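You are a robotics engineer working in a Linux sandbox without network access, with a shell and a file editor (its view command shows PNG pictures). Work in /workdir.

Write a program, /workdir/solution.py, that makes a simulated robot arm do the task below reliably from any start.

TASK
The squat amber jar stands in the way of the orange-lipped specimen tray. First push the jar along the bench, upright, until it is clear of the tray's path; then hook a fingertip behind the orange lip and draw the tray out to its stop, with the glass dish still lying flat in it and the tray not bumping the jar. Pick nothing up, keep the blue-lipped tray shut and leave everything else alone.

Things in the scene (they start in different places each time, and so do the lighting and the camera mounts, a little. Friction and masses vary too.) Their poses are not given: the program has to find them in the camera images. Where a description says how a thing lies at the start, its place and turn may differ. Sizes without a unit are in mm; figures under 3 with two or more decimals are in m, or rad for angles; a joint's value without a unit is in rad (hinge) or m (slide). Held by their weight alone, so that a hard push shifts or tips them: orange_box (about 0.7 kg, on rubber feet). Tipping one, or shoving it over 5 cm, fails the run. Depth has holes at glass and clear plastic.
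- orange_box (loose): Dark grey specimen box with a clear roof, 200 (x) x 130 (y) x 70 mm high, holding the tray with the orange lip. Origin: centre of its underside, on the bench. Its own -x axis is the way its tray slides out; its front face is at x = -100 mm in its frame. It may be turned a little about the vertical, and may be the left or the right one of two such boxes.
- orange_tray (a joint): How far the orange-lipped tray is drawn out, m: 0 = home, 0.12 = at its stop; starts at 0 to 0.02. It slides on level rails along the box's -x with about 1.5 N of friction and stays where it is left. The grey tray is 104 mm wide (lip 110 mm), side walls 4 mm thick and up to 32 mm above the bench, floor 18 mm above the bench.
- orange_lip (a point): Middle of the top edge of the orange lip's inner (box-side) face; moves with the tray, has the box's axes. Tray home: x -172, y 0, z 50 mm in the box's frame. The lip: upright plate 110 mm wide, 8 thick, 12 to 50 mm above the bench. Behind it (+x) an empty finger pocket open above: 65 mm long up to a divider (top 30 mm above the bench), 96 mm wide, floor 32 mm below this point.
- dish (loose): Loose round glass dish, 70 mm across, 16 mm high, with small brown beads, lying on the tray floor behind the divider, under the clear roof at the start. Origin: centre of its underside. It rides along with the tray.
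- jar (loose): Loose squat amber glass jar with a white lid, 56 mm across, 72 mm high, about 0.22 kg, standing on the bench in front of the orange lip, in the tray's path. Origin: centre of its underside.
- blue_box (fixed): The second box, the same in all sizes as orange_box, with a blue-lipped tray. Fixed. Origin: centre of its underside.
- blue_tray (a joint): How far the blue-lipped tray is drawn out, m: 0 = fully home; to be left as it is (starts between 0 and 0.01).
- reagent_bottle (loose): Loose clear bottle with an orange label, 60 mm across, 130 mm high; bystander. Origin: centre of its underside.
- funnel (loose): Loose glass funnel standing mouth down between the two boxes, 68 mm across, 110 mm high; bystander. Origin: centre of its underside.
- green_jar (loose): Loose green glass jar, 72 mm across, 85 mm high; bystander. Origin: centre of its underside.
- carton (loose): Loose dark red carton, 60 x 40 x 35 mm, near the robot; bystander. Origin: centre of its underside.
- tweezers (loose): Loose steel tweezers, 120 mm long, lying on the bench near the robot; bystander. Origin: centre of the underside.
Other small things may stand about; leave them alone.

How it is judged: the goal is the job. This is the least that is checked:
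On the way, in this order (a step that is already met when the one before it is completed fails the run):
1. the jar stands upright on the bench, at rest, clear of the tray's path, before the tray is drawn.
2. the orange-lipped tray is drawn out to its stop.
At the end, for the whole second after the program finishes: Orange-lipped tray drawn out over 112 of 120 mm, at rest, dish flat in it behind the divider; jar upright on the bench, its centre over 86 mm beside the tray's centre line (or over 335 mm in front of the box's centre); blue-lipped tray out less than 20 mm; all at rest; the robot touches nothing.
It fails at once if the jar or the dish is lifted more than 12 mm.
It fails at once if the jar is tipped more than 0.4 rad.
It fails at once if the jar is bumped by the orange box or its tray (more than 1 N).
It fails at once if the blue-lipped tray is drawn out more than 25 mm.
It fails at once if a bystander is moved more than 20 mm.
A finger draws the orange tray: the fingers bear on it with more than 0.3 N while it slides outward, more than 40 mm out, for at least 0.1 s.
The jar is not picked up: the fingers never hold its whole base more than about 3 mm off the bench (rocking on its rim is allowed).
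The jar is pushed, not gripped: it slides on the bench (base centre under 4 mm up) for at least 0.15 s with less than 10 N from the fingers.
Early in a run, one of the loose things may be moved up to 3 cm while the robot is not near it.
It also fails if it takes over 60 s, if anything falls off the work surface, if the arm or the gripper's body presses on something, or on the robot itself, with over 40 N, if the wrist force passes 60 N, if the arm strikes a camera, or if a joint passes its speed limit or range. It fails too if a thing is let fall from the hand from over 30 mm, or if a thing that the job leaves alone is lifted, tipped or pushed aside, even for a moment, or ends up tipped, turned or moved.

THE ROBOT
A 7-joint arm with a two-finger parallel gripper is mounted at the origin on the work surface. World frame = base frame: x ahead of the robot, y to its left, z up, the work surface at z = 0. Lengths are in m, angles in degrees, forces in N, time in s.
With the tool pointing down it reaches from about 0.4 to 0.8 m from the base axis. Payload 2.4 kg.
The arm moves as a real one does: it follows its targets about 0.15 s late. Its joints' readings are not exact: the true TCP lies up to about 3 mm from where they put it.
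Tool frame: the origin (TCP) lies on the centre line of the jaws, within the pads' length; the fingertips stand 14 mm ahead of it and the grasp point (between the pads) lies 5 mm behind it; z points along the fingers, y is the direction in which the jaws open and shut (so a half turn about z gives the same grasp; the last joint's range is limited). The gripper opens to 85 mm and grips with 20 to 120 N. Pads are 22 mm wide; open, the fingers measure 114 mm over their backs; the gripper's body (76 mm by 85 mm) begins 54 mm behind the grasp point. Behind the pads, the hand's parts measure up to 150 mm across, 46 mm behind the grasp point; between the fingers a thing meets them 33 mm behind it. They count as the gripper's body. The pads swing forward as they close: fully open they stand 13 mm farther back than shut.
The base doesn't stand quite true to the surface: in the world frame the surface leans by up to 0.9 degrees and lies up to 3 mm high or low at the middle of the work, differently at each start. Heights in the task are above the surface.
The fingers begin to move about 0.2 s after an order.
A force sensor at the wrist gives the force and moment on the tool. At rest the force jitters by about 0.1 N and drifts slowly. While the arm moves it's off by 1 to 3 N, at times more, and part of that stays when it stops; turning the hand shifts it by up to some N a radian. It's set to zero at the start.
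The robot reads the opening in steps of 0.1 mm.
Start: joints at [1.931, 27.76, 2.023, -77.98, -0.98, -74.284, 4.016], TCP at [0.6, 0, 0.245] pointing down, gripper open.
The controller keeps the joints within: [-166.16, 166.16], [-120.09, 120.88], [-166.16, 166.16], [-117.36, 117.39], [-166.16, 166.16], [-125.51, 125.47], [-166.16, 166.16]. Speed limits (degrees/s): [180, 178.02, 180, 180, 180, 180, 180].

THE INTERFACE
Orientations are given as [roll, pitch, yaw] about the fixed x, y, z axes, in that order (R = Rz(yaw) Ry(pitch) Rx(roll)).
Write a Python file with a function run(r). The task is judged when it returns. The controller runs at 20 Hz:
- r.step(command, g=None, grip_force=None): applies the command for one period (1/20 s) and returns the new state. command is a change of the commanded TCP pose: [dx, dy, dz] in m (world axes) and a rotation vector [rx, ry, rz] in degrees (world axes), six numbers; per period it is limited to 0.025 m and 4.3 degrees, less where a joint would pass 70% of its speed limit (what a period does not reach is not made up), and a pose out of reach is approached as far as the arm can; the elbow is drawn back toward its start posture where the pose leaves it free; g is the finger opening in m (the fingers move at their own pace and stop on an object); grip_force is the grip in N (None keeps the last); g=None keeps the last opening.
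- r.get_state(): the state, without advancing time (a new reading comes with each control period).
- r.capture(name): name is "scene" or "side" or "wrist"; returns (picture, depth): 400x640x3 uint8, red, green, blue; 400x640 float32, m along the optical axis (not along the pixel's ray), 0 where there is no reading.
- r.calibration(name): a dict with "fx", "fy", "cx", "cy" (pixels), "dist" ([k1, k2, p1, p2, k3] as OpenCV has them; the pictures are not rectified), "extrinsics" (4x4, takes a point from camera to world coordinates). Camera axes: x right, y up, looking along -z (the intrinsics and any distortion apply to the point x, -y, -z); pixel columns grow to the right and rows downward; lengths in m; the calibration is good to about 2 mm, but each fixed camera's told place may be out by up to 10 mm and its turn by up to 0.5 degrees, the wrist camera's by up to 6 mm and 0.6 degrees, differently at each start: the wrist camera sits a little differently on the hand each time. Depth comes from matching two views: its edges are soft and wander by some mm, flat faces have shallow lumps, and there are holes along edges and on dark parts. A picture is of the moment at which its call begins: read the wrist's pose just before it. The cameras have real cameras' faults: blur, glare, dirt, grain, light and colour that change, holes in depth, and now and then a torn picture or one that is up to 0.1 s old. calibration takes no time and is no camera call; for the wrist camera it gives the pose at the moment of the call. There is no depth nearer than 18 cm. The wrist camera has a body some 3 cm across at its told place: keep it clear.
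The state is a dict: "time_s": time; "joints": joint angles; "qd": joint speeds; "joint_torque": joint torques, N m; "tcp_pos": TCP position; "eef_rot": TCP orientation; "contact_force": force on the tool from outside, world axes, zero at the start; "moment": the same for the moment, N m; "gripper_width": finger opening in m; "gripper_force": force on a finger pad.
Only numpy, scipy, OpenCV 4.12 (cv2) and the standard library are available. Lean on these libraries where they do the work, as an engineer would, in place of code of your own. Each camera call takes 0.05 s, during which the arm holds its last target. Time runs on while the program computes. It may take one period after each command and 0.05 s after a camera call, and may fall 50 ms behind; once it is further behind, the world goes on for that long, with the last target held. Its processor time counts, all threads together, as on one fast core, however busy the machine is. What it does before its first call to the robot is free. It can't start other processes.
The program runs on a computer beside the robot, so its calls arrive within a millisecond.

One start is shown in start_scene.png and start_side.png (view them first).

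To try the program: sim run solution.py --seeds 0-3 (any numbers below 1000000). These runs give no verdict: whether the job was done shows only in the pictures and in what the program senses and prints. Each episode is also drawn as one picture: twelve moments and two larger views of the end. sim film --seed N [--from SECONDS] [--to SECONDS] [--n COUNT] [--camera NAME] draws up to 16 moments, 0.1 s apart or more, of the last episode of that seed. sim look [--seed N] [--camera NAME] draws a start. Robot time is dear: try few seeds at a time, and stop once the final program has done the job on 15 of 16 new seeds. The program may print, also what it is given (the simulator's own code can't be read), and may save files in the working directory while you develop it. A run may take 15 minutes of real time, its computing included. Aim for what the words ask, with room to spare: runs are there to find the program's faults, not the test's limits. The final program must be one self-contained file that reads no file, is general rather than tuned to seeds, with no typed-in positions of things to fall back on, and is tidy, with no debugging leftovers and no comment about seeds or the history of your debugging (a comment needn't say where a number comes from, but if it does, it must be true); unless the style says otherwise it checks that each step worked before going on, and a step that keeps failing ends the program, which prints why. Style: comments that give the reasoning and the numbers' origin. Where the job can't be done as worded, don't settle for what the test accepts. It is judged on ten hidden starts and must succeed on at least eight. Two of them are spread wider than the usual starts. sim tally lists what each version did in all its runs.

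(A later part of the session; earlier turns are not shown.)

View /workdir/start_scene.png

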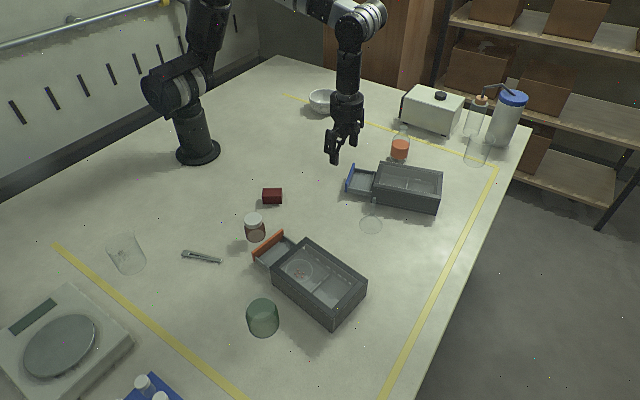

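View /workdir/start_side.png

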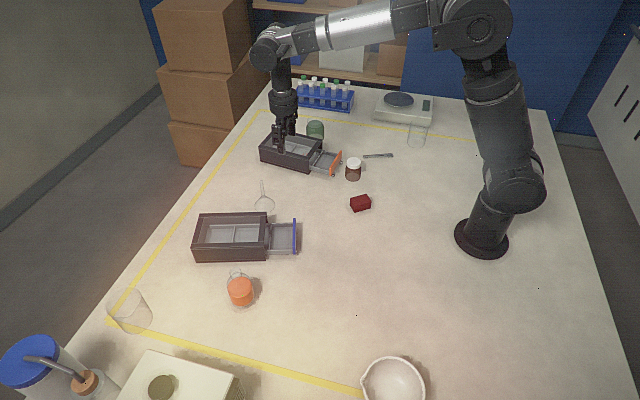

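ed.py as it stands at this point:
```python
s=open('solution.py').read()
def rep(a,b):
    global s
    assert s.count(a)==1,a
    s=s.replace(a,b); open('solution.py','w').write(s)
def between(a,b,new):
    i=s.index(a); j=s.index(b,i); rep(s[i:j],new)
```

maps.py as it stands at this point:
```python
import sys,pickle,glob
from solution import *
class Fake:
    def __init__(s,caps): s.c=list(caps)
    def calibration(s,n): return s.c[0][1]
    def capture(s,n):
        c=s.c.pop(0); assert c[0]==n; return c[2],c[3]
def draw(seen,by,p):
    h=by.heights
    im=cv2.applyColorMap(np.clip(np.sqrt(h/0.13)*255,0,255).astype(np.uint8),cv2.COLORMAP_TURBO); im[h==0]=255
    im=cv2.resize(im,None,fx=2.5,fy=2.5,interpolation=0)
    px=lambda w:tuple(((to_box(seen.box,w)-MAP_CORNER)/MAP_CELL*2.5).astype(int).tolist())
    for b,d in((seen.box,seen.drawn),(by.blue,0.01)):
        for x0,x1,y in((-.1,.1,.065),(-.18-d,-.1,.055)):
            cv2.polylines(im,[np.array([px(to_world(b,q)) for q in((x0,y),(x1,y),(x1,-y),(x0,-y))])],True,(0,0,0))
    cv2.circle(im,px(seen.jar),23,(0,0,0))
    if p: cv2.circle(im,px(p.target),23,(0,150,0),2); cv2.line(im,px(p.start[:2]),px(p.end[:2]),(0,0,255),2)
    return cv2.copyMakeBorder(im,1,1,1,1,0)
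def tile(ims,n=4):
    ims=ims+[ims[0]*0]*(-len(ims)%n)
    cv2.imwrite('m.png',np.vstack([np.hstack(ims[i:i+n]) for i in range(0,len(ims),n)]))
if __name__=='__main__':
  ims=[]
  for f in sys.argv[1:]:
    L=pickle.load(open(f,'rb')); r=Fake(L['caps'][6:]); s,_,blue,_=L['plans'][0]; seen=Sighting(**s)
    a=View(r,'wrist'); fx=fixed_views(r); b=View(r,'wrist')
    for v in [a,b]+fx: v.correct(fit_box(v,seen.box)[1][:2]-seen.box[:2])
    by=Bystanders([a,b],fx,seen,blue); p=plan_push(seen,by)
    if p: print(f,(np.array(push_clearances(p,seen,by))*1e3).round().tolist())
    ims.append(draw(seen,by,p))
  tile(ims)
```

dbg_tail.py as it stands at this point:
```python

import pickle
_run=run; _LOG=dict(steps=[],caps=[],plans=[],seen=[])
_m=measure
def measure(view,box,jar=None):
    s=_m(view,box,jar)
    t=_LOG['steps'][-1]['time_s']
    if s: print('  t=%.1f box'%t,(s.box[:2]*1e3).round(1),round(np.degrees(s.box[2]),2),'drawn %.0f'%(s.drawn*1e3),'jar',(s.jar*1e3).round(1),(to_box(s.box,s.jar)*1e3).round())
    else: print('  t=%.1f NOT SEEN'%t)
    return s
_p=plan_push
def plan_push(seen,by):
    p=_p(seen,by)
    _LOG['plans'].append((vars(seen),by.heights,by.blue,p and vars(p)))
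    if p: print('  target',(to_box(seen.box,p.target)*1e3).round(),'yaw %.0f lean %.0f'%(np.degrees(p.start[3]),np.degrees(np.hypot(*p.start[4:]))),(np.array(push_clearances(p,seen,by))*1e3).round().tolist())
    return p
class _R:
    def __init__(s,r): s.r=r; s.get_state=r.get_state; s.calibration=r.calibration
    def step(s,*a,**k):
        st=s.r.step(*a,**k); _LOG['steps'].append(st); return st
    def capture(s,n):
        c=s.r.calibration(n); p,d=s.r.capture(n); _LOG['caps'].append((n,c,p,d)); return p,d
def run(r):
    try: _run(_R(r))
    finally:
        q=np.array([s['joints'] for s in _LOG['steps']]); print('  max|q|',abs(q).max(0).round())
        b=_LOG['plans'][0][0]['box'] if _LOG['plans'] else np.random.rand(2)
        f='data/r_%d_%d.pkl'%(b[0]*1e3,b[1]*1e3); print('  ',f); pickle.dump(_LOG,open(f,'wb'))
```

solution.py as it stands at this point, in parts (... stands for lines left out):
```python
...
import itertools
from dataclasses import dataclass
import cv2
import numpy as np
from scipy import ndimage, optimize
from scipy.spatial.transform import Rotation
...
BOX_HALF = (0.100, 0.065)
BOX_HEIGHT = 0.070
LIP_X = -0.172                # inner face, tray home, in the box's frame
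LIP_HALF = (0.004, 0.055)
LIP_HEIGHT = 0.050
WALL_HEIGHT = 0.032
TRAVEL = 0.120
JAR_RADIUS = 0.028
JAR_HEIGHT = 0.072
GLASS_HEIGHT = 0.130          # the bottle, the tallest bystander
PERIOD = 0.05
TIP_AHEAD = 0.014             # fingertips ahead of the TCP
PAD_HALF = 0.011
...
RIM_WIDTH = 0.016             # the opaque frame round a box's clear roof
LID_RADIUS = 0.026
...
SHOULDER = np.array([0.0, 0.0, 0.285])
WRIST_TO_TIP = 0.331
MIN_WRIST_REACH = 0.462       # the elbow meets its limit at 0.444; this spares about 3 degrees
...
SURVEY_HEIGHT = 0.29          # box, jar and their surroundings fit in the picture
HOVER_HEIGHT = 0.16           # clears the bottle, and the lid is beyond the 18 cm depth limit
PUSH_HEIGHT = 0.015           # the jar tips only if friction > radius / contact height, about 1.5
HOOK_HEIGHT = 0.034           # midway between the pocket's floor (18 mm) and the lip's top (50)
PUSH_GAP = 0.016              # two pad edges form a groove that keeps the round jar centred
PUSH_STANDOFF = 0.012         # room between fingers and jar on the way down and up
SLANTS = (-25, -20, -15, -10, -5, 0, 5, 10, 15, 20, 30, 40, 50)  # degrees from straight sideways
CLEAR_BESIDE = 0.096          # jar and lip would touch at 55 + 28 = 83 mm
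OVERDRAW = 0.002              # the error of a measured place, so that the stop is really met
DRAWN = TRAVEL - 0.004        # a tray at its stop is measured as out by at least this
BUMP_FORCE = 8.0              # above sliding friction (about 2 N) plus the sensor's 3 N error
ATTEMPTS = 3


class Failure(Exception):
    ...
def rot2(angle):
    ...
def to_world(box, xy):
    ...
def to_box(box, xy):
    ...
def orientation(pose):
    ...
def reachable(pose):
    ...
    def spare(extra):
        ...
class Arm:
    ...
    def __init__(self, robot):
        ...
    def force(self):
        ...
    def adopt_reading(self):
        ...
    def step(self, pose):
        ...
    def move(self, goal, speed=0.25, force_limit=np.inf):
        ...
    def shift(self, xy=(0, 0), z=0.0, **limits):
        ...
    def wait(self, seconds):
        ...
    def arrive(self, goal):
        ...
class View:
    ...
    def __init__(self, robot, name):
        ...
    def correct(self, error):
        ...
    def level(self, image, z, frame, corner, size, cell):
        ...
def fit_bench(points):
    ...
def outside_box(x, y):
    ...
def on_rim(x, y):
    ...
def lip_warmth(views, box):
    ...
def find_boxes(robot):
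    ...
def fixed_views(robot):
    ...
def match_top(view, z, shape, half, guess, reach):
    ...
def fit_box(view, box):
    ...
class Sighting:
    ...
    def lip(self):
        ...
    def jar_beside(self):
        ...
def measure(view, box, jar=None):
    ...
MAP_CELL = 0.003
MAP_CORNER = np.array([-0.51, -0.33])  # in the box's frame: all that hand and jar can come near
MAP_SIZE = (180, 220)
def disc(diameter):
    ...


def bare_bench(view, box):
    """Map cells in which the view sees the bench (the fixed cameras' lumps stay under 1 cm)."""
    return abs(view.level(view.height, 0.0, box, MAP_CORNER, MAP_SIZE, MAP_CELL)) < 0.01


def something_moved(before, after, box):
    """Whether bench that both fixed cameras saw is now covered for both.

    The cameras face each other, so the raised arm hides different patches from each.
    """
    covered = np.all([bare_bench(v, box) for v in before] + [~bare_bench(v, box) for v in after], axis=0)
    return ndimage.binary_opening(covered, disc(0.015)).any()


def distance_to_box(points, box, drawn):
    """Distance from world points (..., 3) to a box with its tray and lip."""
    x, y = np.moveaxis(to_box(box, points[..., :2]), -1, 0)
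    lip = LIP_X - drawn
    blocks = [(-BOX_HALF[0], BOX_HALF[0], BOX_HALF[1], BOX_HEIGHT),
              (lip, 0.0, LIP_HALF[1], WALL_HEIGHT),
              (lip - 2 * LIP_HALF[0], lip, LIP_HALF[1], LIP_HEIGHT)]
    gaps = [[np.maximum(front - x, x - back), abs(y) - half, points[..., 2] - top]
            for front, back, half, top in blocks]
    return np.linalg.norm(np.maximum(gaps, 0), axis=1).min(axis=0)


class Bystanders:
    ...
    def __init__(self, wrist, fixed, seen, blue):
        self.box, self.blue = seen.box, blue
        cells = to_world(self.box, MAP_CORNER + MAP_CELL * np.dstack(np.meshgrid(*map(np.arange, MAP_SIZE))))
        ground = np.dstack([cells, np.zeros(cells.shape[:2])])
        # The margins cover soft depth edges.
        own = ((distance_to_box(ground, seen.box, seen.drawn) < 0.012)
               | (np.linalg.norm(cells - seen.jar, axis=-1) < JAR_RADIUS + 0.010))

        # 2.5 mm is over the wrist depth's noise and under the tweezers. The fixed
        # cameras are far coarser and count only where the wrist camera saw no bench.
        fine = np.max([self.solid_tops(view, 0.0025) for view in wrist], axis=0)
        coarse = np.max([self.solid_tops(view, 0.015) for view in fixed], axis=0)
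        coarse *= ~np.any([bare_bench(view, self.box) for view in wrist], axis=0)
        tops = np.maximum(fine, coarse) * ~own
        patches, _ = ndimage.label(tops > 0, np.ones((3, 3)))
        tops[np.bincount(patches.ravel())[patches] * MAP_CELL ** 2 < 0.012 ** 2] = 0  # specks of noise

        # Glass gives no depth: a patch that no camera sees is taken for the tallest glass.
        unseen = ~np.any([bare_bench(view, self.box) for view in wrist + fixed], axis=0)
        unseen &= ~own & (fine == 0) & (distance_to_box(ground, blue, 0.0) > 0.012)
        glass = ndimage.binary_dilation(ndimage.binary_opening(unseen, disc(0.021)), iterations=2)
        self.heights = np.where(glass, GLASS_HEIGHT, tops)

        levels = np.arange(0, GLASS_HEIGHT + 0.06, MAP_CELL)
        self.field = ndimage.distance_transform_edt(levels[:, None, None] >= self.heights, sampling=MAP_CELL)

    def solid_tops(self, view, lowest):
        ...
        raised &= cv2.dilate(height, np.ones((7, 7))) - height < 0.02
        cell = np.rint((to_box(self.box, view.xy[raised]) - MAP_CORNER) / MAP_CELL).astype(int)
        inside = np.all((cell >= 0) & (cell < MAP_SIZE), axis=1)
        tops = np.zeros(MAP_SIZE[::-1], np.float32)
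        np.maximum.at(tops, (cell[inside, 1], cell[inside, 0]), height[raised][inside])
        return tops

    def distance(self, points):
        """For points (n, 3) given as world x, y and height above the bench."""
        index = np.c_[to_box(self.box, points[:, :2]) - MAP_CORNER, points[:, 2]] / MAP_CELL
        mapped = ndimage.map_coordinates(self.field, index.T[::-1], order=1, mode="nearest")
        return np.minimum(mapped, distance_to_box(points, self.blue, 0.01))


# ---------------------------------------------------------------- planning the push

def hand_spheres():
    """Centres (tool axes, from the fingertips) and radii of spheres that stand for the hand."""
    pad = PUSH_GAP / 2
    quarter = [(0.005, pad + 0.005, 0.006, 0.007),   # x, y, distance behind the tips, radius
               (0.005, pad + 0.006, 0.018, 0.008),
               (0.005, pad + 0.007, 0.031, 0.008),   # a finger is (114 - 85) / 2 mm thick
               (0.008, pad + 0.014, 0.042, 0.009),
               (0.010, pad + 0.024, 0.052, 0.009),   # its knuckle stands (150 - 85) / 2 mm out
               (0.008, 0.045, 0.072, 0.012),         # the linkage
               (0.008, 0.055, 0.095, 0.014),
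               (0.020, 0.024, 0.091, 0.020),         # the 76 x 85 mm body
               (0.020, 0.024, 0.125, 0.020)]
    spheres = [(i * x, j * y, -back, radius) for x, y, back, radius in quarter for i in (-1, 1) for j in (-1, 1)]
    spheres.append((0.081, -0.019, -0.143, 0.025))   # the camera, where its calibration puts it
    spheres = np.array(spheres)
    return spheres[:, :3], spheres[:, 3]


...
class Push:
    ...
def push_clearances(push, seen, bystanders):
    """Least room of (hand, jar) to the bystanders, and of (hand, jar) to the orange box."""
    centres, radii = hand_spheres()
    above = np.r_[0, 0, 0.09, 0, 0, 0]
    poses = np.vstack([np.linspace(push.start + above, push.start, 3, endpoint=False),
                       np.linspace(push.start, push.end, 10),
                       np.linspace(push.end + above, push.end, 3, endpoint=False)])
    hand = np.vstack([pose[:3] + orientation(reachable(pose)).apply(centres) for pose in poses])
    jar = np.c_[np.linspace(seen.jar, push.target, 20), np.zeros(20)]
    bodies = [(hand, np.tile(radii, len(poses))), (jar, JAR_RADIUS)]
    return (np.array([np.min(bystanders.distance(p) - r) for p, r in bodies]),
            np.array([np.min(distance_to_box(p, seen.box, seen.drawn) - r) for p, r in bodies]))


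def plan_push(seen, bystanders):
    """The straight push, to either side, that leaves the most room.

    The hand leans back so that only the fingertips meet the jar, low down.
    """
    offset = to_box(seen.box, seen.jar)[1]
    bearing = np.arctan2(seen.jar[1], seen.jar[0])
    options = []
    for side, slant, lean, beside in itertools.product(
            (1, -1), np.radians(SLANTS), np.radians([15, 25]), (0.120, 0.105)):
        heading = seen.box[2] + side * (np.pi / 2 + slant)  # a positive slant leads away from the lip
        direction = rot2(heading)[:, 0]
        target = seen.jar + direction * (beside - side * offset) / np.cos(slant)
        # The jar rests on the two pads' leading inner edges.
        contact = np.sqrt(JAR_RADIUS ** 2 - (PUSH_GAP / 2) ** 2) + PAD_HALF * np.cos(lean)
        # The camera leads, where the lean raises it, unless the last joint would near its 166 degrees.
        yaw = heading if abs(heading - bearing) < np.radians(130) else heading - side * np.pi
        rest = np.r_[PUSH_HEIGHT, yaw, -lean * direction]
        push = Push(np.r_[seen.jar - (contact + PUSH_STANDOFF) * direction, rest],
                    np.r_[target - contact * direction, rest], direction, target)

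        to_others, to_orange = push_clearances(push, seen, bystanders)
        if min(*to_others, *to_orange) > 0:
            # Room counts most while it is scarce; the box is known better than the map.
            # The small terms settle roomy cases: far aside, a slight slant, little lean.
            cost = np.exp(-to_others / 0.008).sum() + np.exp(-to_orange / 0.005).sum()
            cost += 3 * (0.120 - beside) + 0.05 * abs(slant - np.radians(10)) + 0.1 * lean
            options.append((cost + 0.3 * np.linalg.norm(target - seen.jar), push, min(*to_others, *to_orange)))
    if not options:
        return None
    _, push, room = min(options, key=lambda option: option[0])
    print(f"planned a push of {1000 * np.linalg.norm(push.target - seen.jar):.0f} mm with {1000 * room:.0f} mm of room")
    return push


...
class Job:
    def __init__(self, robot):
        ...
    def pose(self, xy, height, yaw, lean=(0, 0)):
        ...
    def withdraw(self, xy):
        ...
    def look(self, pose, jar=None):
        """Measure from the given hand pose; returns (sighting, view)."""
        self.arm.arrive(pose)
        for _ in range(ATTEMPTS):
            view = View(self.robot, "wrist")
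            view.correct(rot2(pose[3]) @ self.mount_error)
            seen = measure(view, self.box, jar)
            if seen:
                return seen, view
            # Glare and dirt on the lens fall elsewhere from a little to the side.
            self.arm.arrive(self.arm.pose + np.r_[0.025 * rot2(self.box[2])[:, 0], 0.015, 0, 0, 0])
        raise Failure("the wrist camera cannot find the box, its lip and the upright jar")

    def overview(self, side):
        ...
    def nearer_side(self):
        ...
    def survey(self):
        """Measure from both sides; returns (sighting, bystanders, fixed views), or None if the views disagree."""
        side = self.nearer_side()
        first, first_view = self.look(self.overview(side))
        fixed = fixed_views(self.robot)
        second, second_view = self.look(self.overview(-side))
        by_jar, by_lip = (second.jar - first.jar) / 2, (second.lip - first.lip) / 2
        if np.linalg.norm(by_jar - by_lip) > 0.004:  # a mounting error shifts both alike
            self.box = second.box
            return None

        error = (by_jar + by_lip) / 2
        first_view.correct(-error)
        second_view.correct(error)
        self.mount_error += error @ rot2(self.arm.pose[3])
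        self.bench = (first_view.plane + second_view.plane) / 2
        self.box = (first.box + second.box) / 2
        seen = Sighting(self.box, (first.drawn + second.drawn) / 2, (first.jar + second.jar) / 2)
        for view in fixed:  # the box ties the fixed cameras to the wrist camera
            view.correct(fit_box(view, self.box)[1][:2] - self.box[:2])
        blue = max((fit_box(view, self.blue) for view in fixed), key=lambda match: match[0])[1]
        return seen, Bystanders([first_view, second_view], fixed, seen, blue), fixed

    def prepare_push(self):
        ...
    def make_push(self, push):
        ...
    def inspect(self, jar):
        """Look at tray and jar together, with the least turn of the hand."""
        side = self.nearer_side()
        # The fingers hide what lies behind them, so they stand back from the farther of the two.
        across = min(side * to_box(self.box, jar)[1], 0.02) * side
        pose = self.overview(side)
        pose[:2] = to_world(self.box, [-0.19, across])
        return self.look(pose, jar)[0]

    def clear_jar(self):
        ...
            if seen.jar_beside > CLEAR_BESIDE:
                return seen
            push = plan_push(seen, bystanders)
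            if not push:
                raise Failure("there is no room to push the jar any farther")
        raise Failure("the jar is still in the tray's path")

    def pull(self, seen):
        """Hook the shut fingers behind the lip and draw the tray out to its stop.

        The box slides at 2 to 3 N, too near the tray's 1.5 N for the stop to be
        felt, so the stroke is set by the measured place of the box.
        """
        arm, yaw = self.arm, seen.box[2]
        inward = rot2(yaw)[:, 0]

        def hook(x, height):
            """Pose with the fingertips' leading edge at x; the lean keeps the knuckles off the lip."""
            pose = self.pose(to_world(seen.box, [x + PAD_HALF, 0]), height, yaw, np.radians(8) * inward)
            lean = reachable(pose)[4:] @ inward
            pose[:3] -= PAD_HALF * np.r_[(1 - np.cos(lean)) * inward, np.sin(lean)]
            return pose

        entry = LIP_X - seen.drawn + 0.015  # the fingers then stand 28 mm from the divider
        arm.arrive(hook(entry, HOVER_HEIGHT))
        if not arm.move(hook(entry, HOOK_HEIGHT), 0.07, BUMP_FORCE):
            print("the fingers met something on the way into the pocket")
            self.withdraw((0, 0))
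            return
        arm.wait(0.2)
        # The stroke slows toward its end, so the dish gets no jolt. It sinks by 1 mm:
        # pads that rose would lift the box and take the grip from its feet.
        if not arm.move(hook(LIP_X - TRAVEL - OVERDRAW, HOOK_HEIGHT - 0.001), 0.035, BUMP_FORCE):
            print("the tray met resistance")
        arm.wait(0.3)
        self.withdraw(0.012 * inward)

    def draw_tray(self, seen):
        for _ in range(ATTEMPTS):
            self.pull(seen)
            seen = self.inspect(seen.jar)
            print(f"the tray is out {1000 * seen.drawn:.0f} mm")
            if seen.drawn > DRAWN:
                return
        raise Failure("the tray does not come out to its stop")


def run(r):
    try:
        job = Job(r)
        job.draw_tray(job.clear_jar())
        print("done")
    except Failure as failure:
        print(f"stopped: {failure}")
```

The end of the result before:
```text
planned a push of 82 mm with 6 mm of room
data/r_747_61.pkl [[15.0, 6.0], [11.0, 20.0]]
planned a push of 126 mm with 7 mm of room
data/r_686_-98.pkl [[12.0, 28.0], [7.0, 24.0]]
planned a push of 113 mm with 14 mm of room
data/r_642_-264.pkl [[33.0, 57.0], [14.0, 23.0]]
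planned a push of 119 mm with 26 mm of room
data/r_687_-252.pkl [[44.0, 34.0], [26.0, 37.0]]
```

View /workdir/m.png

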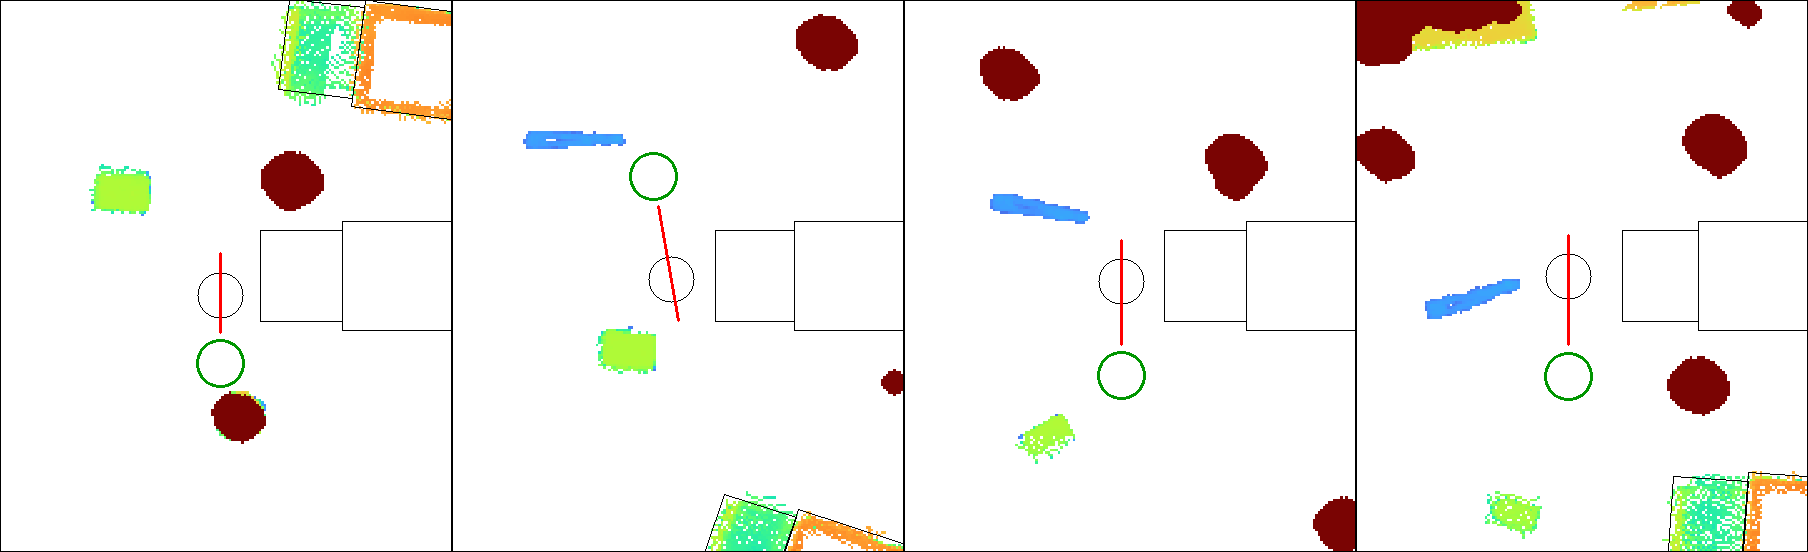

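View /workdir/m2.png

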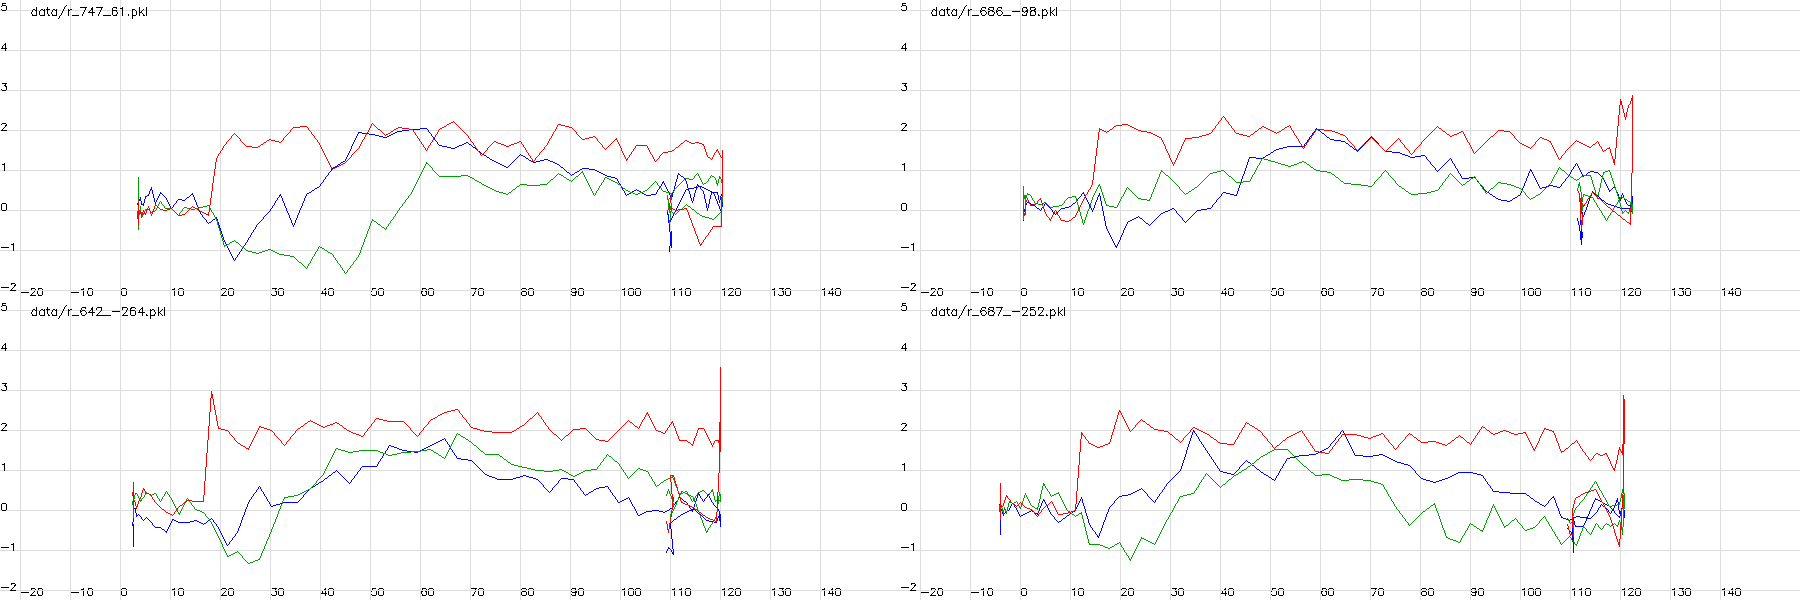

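```bash
cd /workdir; python3 - <<'E'
from ed import *
rep('''        # Glass gives no depth: a patch that no camera sees is taken for the tallest glass.
''','''        # Glass gives no depth, so a patch of bench that no camera sees is taken for glass.
''')
rep("np.where(glass, GLASS_HEIGHT, tops)","np.maximum(tops, self.glass_tops(glass, wrist + fixed))")
rep('''    def distance(self, points):''','''    def glass_tops(self, footprint, views):
        """Height over the footprint up to which no camera sees through.

        The middle keeps the full height, since a thin stem could be carved away
        by the few mm that the views disagree.
        """
        step = 0.01
        tops = step * footprint
        for z in np.arange(step, GLASS_HEIGHT - step / 2, step):
            through = [ndimage.binary_erosion(view.level(view.height, z, self.box, MAP_CORNER, MAP_SIZE, MAP_CELL)
                                              < z - 0.008, iterations=2) for view in views]
            tops[footprint & ~np.any(through, axis=0)] = z + step
        tops[ndimage.binary_erosion(footprint, disc(0.045))] = GLASS_HEIGHT
        return tops

    def distance(self, points):''')
between('def something_moved','def distance_to_box','''def something_moved(before, after, box):
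    """Whether a patch of bench that a fixed camera saw is now hidden from both, and not by the arm."""
    lost, bare = [], []
    for old, new in zip(before, after):
        # The arm is widened by 15 pixels to take in the holes along its edges.
        arm = cv2.dilate((new.height > GLASS_HEIGHT + 0.01).astype(np.float32), np.ones((31, 31)))
        in_sight = new.level(arm, 0.0, box, MAP_CORNER, MAP_SIZE, MAP_CELL) == 0
        bare.append(bare_bench(new, box))
        lost.append(bare_bench(old, box) & in_sight)
    return ndimage.binary_opening(np.any(lost, axis=0) & ~np.any(bare, axis=0), disc(0.012)).any()


''')
rep('''        for view in fixed:  # the box ties the fixed cameras to the wrist camera
            view.correct(fit_box(view, self.box)[1][:2] - self.box[:2])
''','''        for view in fixed:  # the box ties the fixed cameras to the wrist camera
            view.correct(fit_box(view, self.box)[1][:2] - self.box[:2])
''')
rep('''        # The arm is widened''','''        new.correct(new.eye[:2] - old.eye[:2])
        # The arm is widened''')
between('def hand_spheres','    pad =','''def hand_spheres(poses):
    """Centres and radii of spheres that stand for the hand, at each of the poses."""
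''')
rep('''    return spheres[:, :3], spheres[:, 3]''','''    centres = [pose[:3] + orientation(reachable(pose)).apply(spheres[:, :3]) for pose in poses]
    return np.vstack(centres), np.tile(spheres[:, 3], len(poses))''')
rep("    centres, radii = hand_spheres()\n","")
rep("    hand = np.vstack([pose[:3] + orientation(reachable(pose)).apply(centres) for pose in poses])\n","")
rep("[(hand, np.tile(radii, len(poses))), (jar","[hand_spheres(poses), (jar")
rep("np.radians([15, 25]), (0.120, 0.105))","np.radians(LEANS), TARGETS_BESIDE)")
rep("CLEAR_BESIDE = 0.096          # jar and lip would touch at 55 + 28 = 83 mm","""LEANS = (10, 15, 25)          # degrees; at 10 the knuckles stand 1 cm back from the lid
TARGETS_BESIDE = (0.120, 0.105)  # from the tray's centre line; the second is for tight spots
CLEAR_BESIDE = 0.093          # 1 cm more than the 55 + 28 mm at which lip and jar would touch""")
rep("PAD_HALF * np.cos(lean)\n        # The camera","PAD_HALF * np.cos(lean) - 0.003\n        # The camera")
rep("# The jar rests on the two pads' leading inner edges.","# The jar rests on the pads' leading inner edges; measured, it sits 3 mm deeper than sharp edges give.")
rep("a slight slant, little lean.","a slight slant, a middling lean, a short way.")
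rep('''            cost += 3 * (0.120 - beside) + 0.05 * abs(slant - np.radians(10)) + 0.1 * lean
            options.append((cost + 0.3 * np.linalg.norm(target - seen.jar), push,''','''            cost += (-3 * beside + 0.05 * abs(slant - np.radians(10)) + 0.2 * abs(lean - np.radians(15))
                     + 0.3 * np.linalg.norm(target - seen.jar))
            options.append((cost, push,''')
rep("OVERDRAW = 0.002 ","OVERDRAW = 0.003 ")
rep("It sinks by 1 mm:","It sinks by half a mm:")
rep("HOOK_HEIGHT - 0.001)","HOOK_HEIGHT - 0.0005)")
between("        # The fingers hide what","        pose = self.overview(side)",'''        # The fingers hide what lies over 11 cm behind them, so they keep within 5 cm of the jar that way.
        across = min(side * to_box(self.box, jar)[1] + 0.05, 0.04) * side
''')
rep("                return seen\n            push","                return seen, bystanders\n            push")
rep("job.draw_tray(job.clear_jar())","seen, bystanders = job.clear_jar()\n        job.draw_tray(seen, bystanders)")
rep("def draw_tray(self, seen):","def draw_tray(self, seen, bystanders):")
rep("self.pull(seen)","self.pull(seen, bystanders)")
between("    def pull(self, seen):","    def draw_tray",'''    def pull(self, seen, bystanders):
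        """Hook the shut fingers behind the lip and draw the tray out to its stop.

        The box slides at 2 to 3 N, too near the tray's 1.5 N for the stop to be
        felt, so the stroke is set by the measured place of the box.
        """
        arm, yaw = self.arm, seen.box[2]
        inward = rot2(yaw)[:, 0]
        entry = LIP_X - seen.drawn + 0.015  # the fingers then stand 28 mm from the divider
        stop = LIP_X - TRAVEL - OVERDRAW

        def hook(x, y, height):
            """Pose with the fingertips' leading edge at (x, y); the lean keeps the knuckles off the lip."""
            pose = self.pose(to_world(seen.box, [x + PAD_HALF, y]), height, yaw, np.radians(8) * inward)
            lean = reachable(pose)[4:] @ inward
            pose[:3] -= PAD_HALF * np.r_[(1 - np.cos(lean)) * inward, np.sin(lean)]
            return pose

        def room(y):
            stroke = np.linspace(hook(entry, y, HOOK_HEIGHT), hook(stop, y, HOOK_HEIGHT), 10)
            centres, radii = hand_spheres(stroke)
            return np.min(bystanders.distance(centres) - radii)

        # Pull in the middle, unless something tall leaves the hand less than 2 cm there.
        across = max((0.0, -0.02, 0.02), key=lambda y: min(room(y), 0.02))
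        arm.arrive(hook(entry, across, HOVER_HEIGHT))
        if not arm.move(hook(entry, across, HOOK_HEIGHT), 0.07, BUMP_FORCE):
            print("the fingers met something on the way into the pocket")
            self.withdraw((0, 0))
            return
        arm.wait(0.2)
        # The stroke slows toward its end, so the dish gets no jolt. It sinks by half a mm:
        # pads that rose would lift the box and take the grip from its feet.
        if not arm.move(hook(stop, across, HOOK_HEIGHT - 0.0005), 0.035, BUMP_FORCE):
            print("the tray met resistance")
        arm.wait(0.3)
        self.withdraw(0.012 * inward)

''')
E
sed -i 's/^    ims.append(draw(seen,by,p))/    ims.append(draw(seen,by,p))\n    try: View(r,"wrist"); print("   moved?",something_moved(fx,fixed_views(r),seen.box))\n    except AssertionError: pass/' maps.py; python3 maps.py data/r_*
```

View /workdir/m.png

```text
planned a push of 113 mm with 14 mm of room
data/r_642_-264.pkl [[34.0, 57.0], [14.0, 23.0]]
   moved? False
planned a push of 84 mm with 5 mm of room
data/r_656_-172.pkl [[40.0, 10.0], [5.0, 11.0]]
   moved? False
planned a push of 104 mm with 14 mm of room
data/r_659_206.pkl [[85.0, 53.0], [14.0, 23.0]]
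   moved? False
planned a push of 115 mm with 17 mm of room
data/r_669_56.pkl [[72.0, 104.0], [17.0, 29.0]]
   moved? False
planned a push of 126 mm with 9 mm of room
data/r_686_-98.pkl [[14.0, 28.0], [9.0, 24.0]]
   moved? False
planned a push of 119 mm with 26 mm of room
data/r_687_-252.pkl [[44.0, 34.0], [26.0, 37.0]]
   moved? False
planned a push of 120 mm with 27 mm of room
data/r_688_-251.pkl [[51.0, 74.0], [27.0, 49.0]]
   moved? False
planned a push of 145 mm with 9 mm of room
data/r_747_61.pkl [[15.0, 33.0], [9.0, 20.0]]
   moved? False
planned a push of 111 mm with 21 mm of room
data/r_760_-116.pkl [[36.0, 37.0], [21.0, 32.0]]
   moved? False
```

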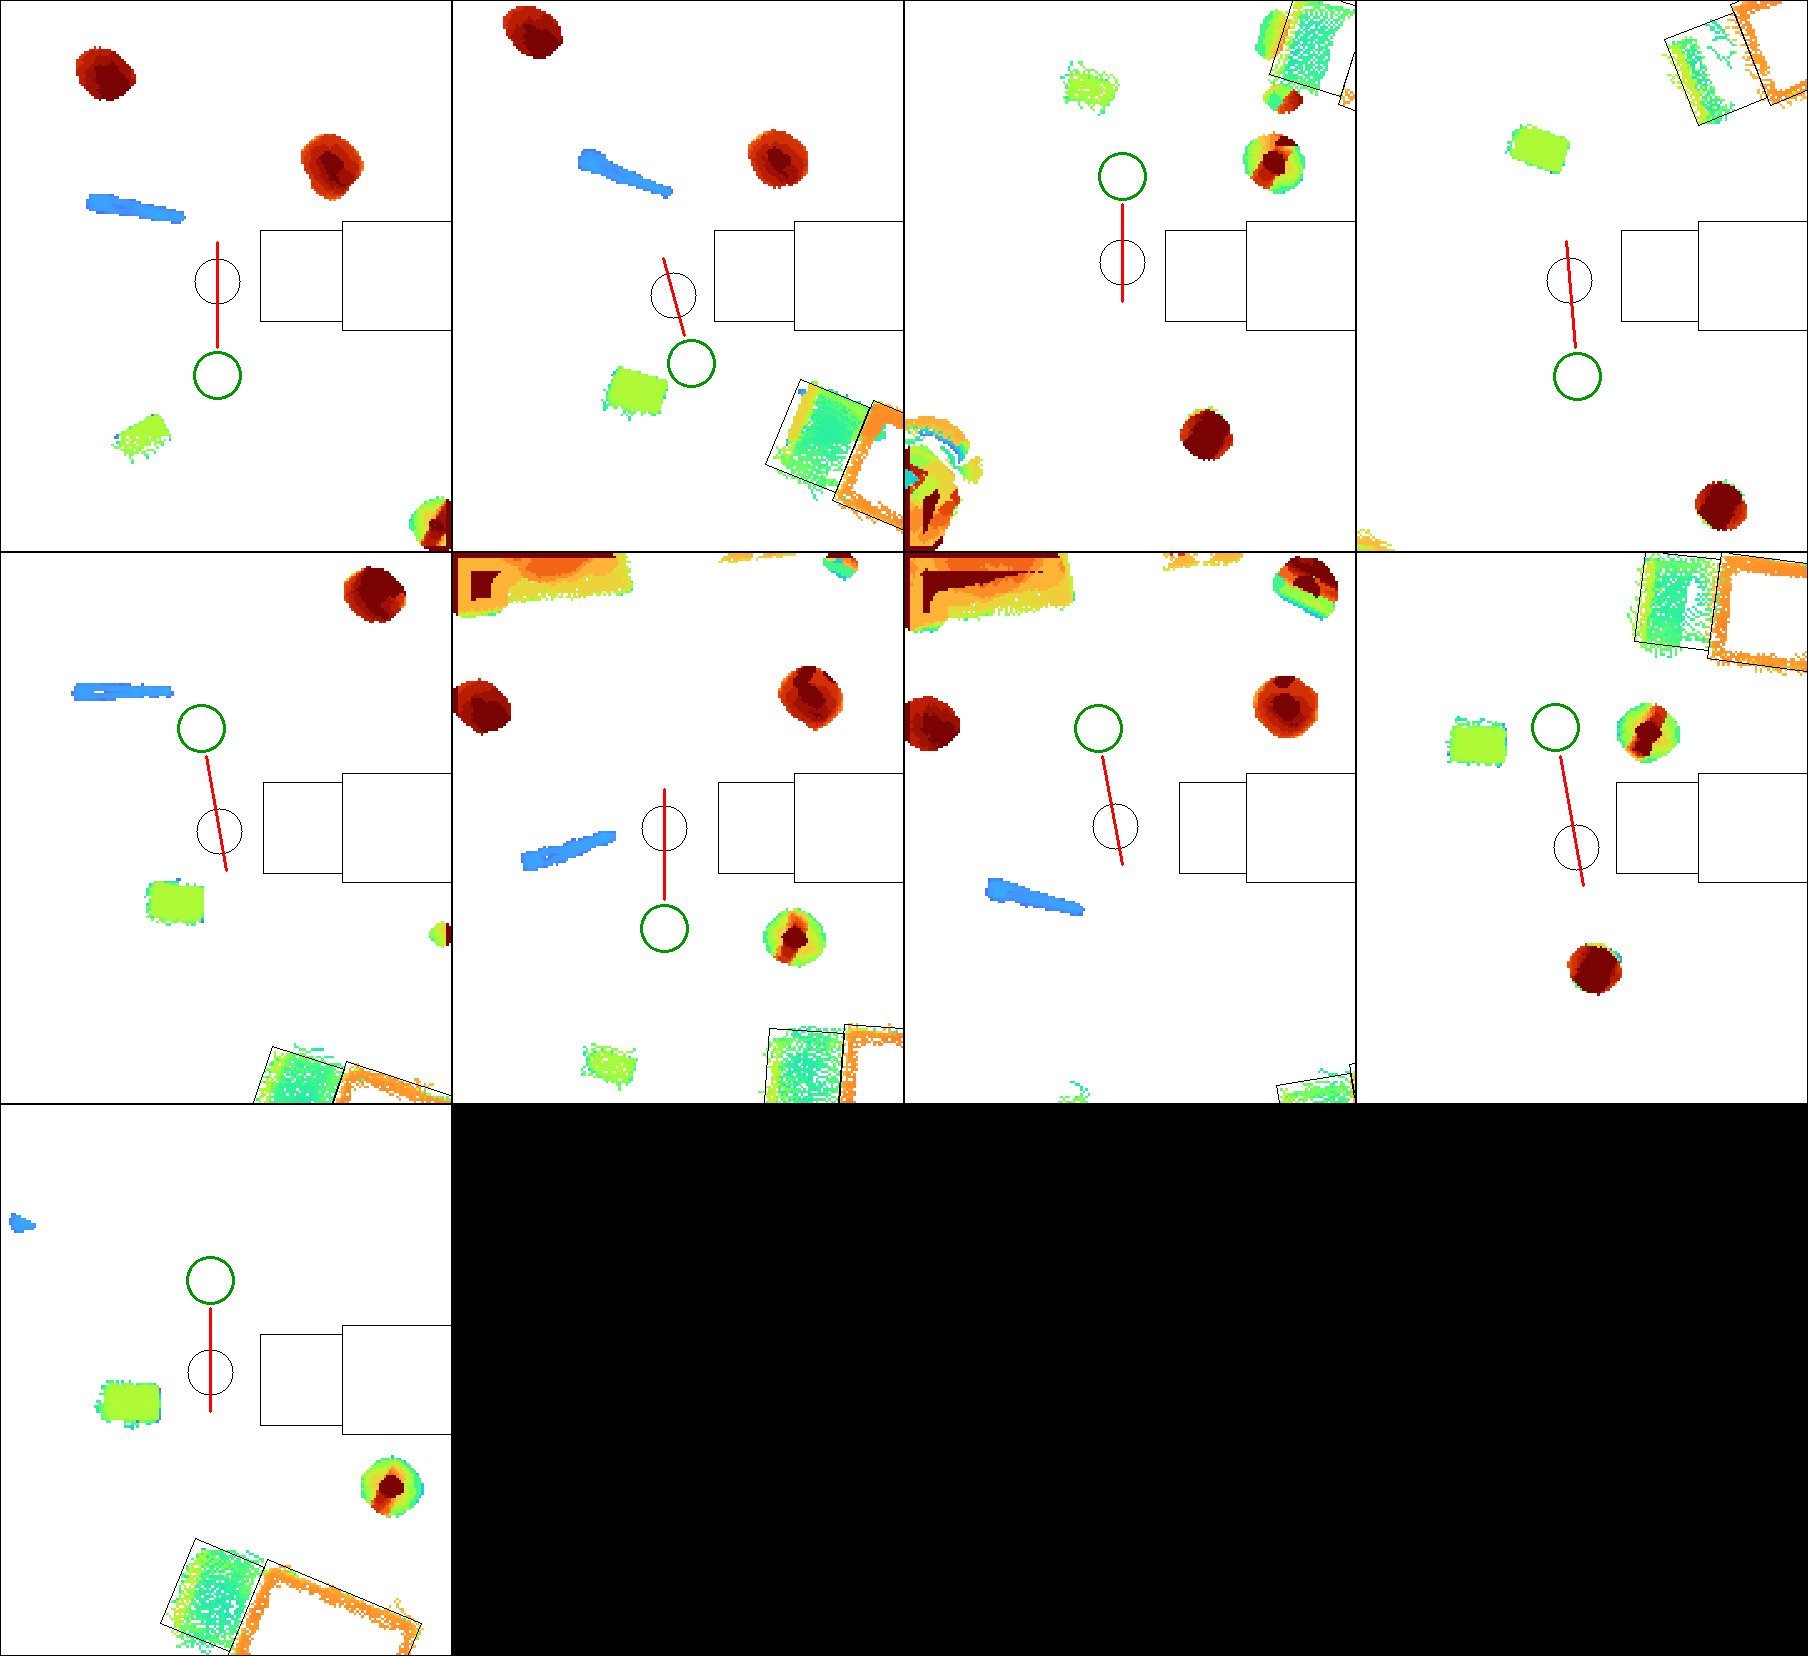

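```bash
cd /workdir; sed -i 's/^    try: _run(_R(r))/    try: _run(_R(r)); fixed_views(_R(r))/' dbg_tail.py; cat solution.py dbg_tail.py > dbg.py; mkdir -p data/old; mv data/r_* data/old; sim run dbg.py --seeds 100-103
cat > ov.py <<'E'
import sys,pickle,cv2,numpy as np
rows=[]
for f in sys.argv[1:]:
    c=pickle.load(open(f,'rb'))['caps']
    g=lambda i:cv2.cvtColor(np.mean([c[i+k][2] for k in range(3)],0).astype(np.uint8),cv2.COLOR_RGB2GRAY)
    rows.append(np.hstack([np.dstack([g(a),g(a),g(b)]) for a,b in((0,-6),(3,-3))]+[c[-7][2][...,::-1]]))
cv2.imwrite('m.png',np.vstack(rows))
E
python3 ov.py $(ls -tr data/r_*)
```

View /workdir/m.png

```text
seed 100: stopped at 33.16 s: the program stopped with an error, or used up its computing time (33.16 s, 0.71 s of it while the program computed)
  peaks (forces smoothed over 0.04 s; joint_speed as a share of its limit): {'wrist_N': 2.95, 'joint_speed': 0.44}
  printed:
    Traceback (most recent call last):
      File "/workdir/dbg.py", line 728, in run
        f='data/r_%d_%d.pkl'%(b[0]*1e3,b[1]*1e3); print('  ',f); pickle.dump(_LOG,open(f,'wb'))
                                                                 ~~~~~~~~~~~^^^^^^^^^^^^^^^^^^^
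    OSError: [Errno 27] File too large
      t=2.3 box [749.4  80.4] -8.5 drawn 3 jar [500.8 121.6] [-252.    4.]
      t=6.6 box [750.1  85.4] -8.25 drawn 3 jar [502.8 122.3] [-250.    1.]
    planned a push of 118 mm with 25 mm of room
      target [-261.  120.] yaw 87 lean 15 [[101.0, 139.0], [25.0, 40.0]]
      t=11.4 box [748.6  82.1] -8.12 drawn 2 jar [499.7 121.2] [-252.    4.]
      t=21.0 box [750.6  81.8] -8.88 drawn 4 jar [511.2 238.8] [-261.  118.]
    the jar stands 118 mm beside the tray's centre line
      t=32.7 box [747.2  86.3] -8.88 drawn 118 jar [510.5 241. ] [-258.  116.]
    the tray is out 118 mm
    done
      max|q| [ 27.  46.  16. 107.  19.  83. 116.]
       data/r_749_82.pkl
seed 101: stopped at 30.19 s: the program stopped with an error, or used up its computing time (30.19 s, 0.99 s of it while the program computed)
  peaks (forces smoothed over 0.04 s; joint_speed as a share of its limit): {'wrist_N': 3.35, 'joint_speed': 0.46}
  printed:
    Traceback (most recent call last):
      File "/workdir/dbg.py", line 728, in run
        f='data/r_%d_%d.pkl'%(b[0]*1e3,b[1]*1e3); print('  ',f); pickle.dump(_LOG,open(f,'wb'))
                                                                 ~~~~~~~~~~~^^^^^^^^^^^^^^^^^^^
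    OSError: [Errno 27] File too large
      t=2.4 box [ 638.9 -137.2] 1.75 drawn 4 jar [ 394.  -142.7] [-245.    2.]
      t=6.8 box [ 641.  -141.1] 1.5 drawn 4 jar [ 395.  -143.5] [-246.    4.]
    planned a push of 102 mm with 18 mm of room
      target [-254.  105.] yaw 97 lean 15 [[41.0, 26.0], [18.0, 33.0]]
      t=8.8 box [ 640.  -139.1] 2.12 drawn 4 jar [ 392.4 -142.2] [-247.    6.]
      t=18.0 box [ 641.  -140.1] 1.38 drawn 5 jar [382.2 -40.9] [-256.  105.]
    the jar stands 105 mm beside the tray's centre line
      t=29.7 box [ 637.9 -137.2] 1.88 drawn 118 jar [381.2 -39.9] [-253.  106.]
    the tray is out 118 mm
    done
      max|q| [ 30.  37.  16. 113.  17.  77. 137.]
       data/r_639_-139.pkl
seed 102: stopped at 32.57 s: the program stopped with an error, or used up its computing time (32.57 s, 0.87 s of it while the program computed)
  peaks (forces smoothed over 0.04 s; joint_speed as a share of its limit): {'wrist_N': 2.66, 'joint_speed': 0.41}
  printed:
    Traceback (most recent call last):
      File "/workdir/dbg.py", line 728, in run
        f='data/r_%d_%d.pkl'%(b[0]*1e3,b[1]*1e3); print('  ',f); pickle.dump(_LOG,open(f,'wb'))
                                                                 ~~~~~~~~~~~^^^^^^^^^^^^^^^^^^^
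    OSError: [Errno 27] File too large
      t=2.4 box [651.4  78.1] -3.25 drawn 4 jar [410.4 119.8] [-243.   28.]
      t=6.8 box [649.9  70.1] -4.0 drawn 3 jar [409.9 108. ] [-242.   21.]
    planned a push of 96 mm with 14 mm of room
      target [-234.  120.] yaw 81 lean 10 [[73.0, 102.0], [14.0, 28.0]]
      t=11.5 box [649.7  75.2] -3.13 drawn 3 jar [406.2 115.1] [-245.   27.]
      t=20.4 box [651.6  74. ] -3.38 drawn 4 jar [424.9 208. ] [-234.  120.]
    the jar stands 120 mm beside the tray's centre line
      t=32.1 box [647.6  74.3] -3.38 drawn 116 jar [425.9 207.9] [-229.  120.]
    the tray is out 116 mm
    done
      max|q| [ 22.  37.  13. 114.  14.  77. 102.]
       data/r_650_74.pkl
seed 103: stopped at 30.76 s: the program stopped with an error, or used up its computing time (30.76 s, 0.81 s of it while the program computed)
  peaks (forces smoothed over 0.04 s; joint_speed as a share of its limit): {'wrist_N': 3.14, 'joint_speed': 0.4}
  printed:
    Traceback (most recent call last):
      File "/workdir/dbg.py", line 728, in run
        f='data/r_%d_%d.pkl'%(b[0]*1e3,b[1]*1e3); print('  ',f); pickle.dump(_LOG,open(f,'wb'))
                                                                 ~~~~~~~~~~~^^^^^^^^^^^^^^^^^^^
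    OSError: [Errno 27] File too large
      t=2.3 box [693.3 -96.8] 6.0 drawn 9 jar [ 439.8 -143.6] [-257.  -20.]
      t=6.6 box [ 700.8 -102.1] 5.5 drawn 10 jar [ 444.8 -144.8] [-259.  -18.]
    planned a push of 139 mm with 28 mm of room
      target [-258.  120.] yaw 96 lean 15 [[57.0, 43.0], [28.0, 40.0]]
      t=8.6 box [694.8 -97.7] 6.5 drawn 7 jar [ 441.1 -143.3] [-257.  -17.]
      t=18.8 box [ 697.1 -100.4] 6.0 drawn 9 jar [430.3  -5.1] [-255.  123.]
    the jar stands 123 mm beside the tray's centre line
      t=30.3 box [ 695.2 -100.6] 6.0 drawn 119 jar [430.4  -6.1] [-253.  122.]
    the tray is out 119 mm
    done
      max|q| [ 30.  41.  14. 113.  19.  79. 132.]
       data/r_697_-99.pkl
seed 100 drawn, picture: /workdir/pics/film_21_100.png
seed 101 drawn, picture: /workdir/pics/film_21_101.png
seed 102 drawn, picture: /workdir/pics/film_21_102.png
seed 103 drawn, picture: /workdir/pics/film_21_103.png
4 run
Traceback (most recent call last):
  File "/workdir/ov.py", line 4, in <module>
    c=pickle.load(open(f,'rb'))['caps']
      ~~~~~~~~~~~^^^^^^^^^^^^^^
_pickle.UnpicklingError: pickle data was truncated
```

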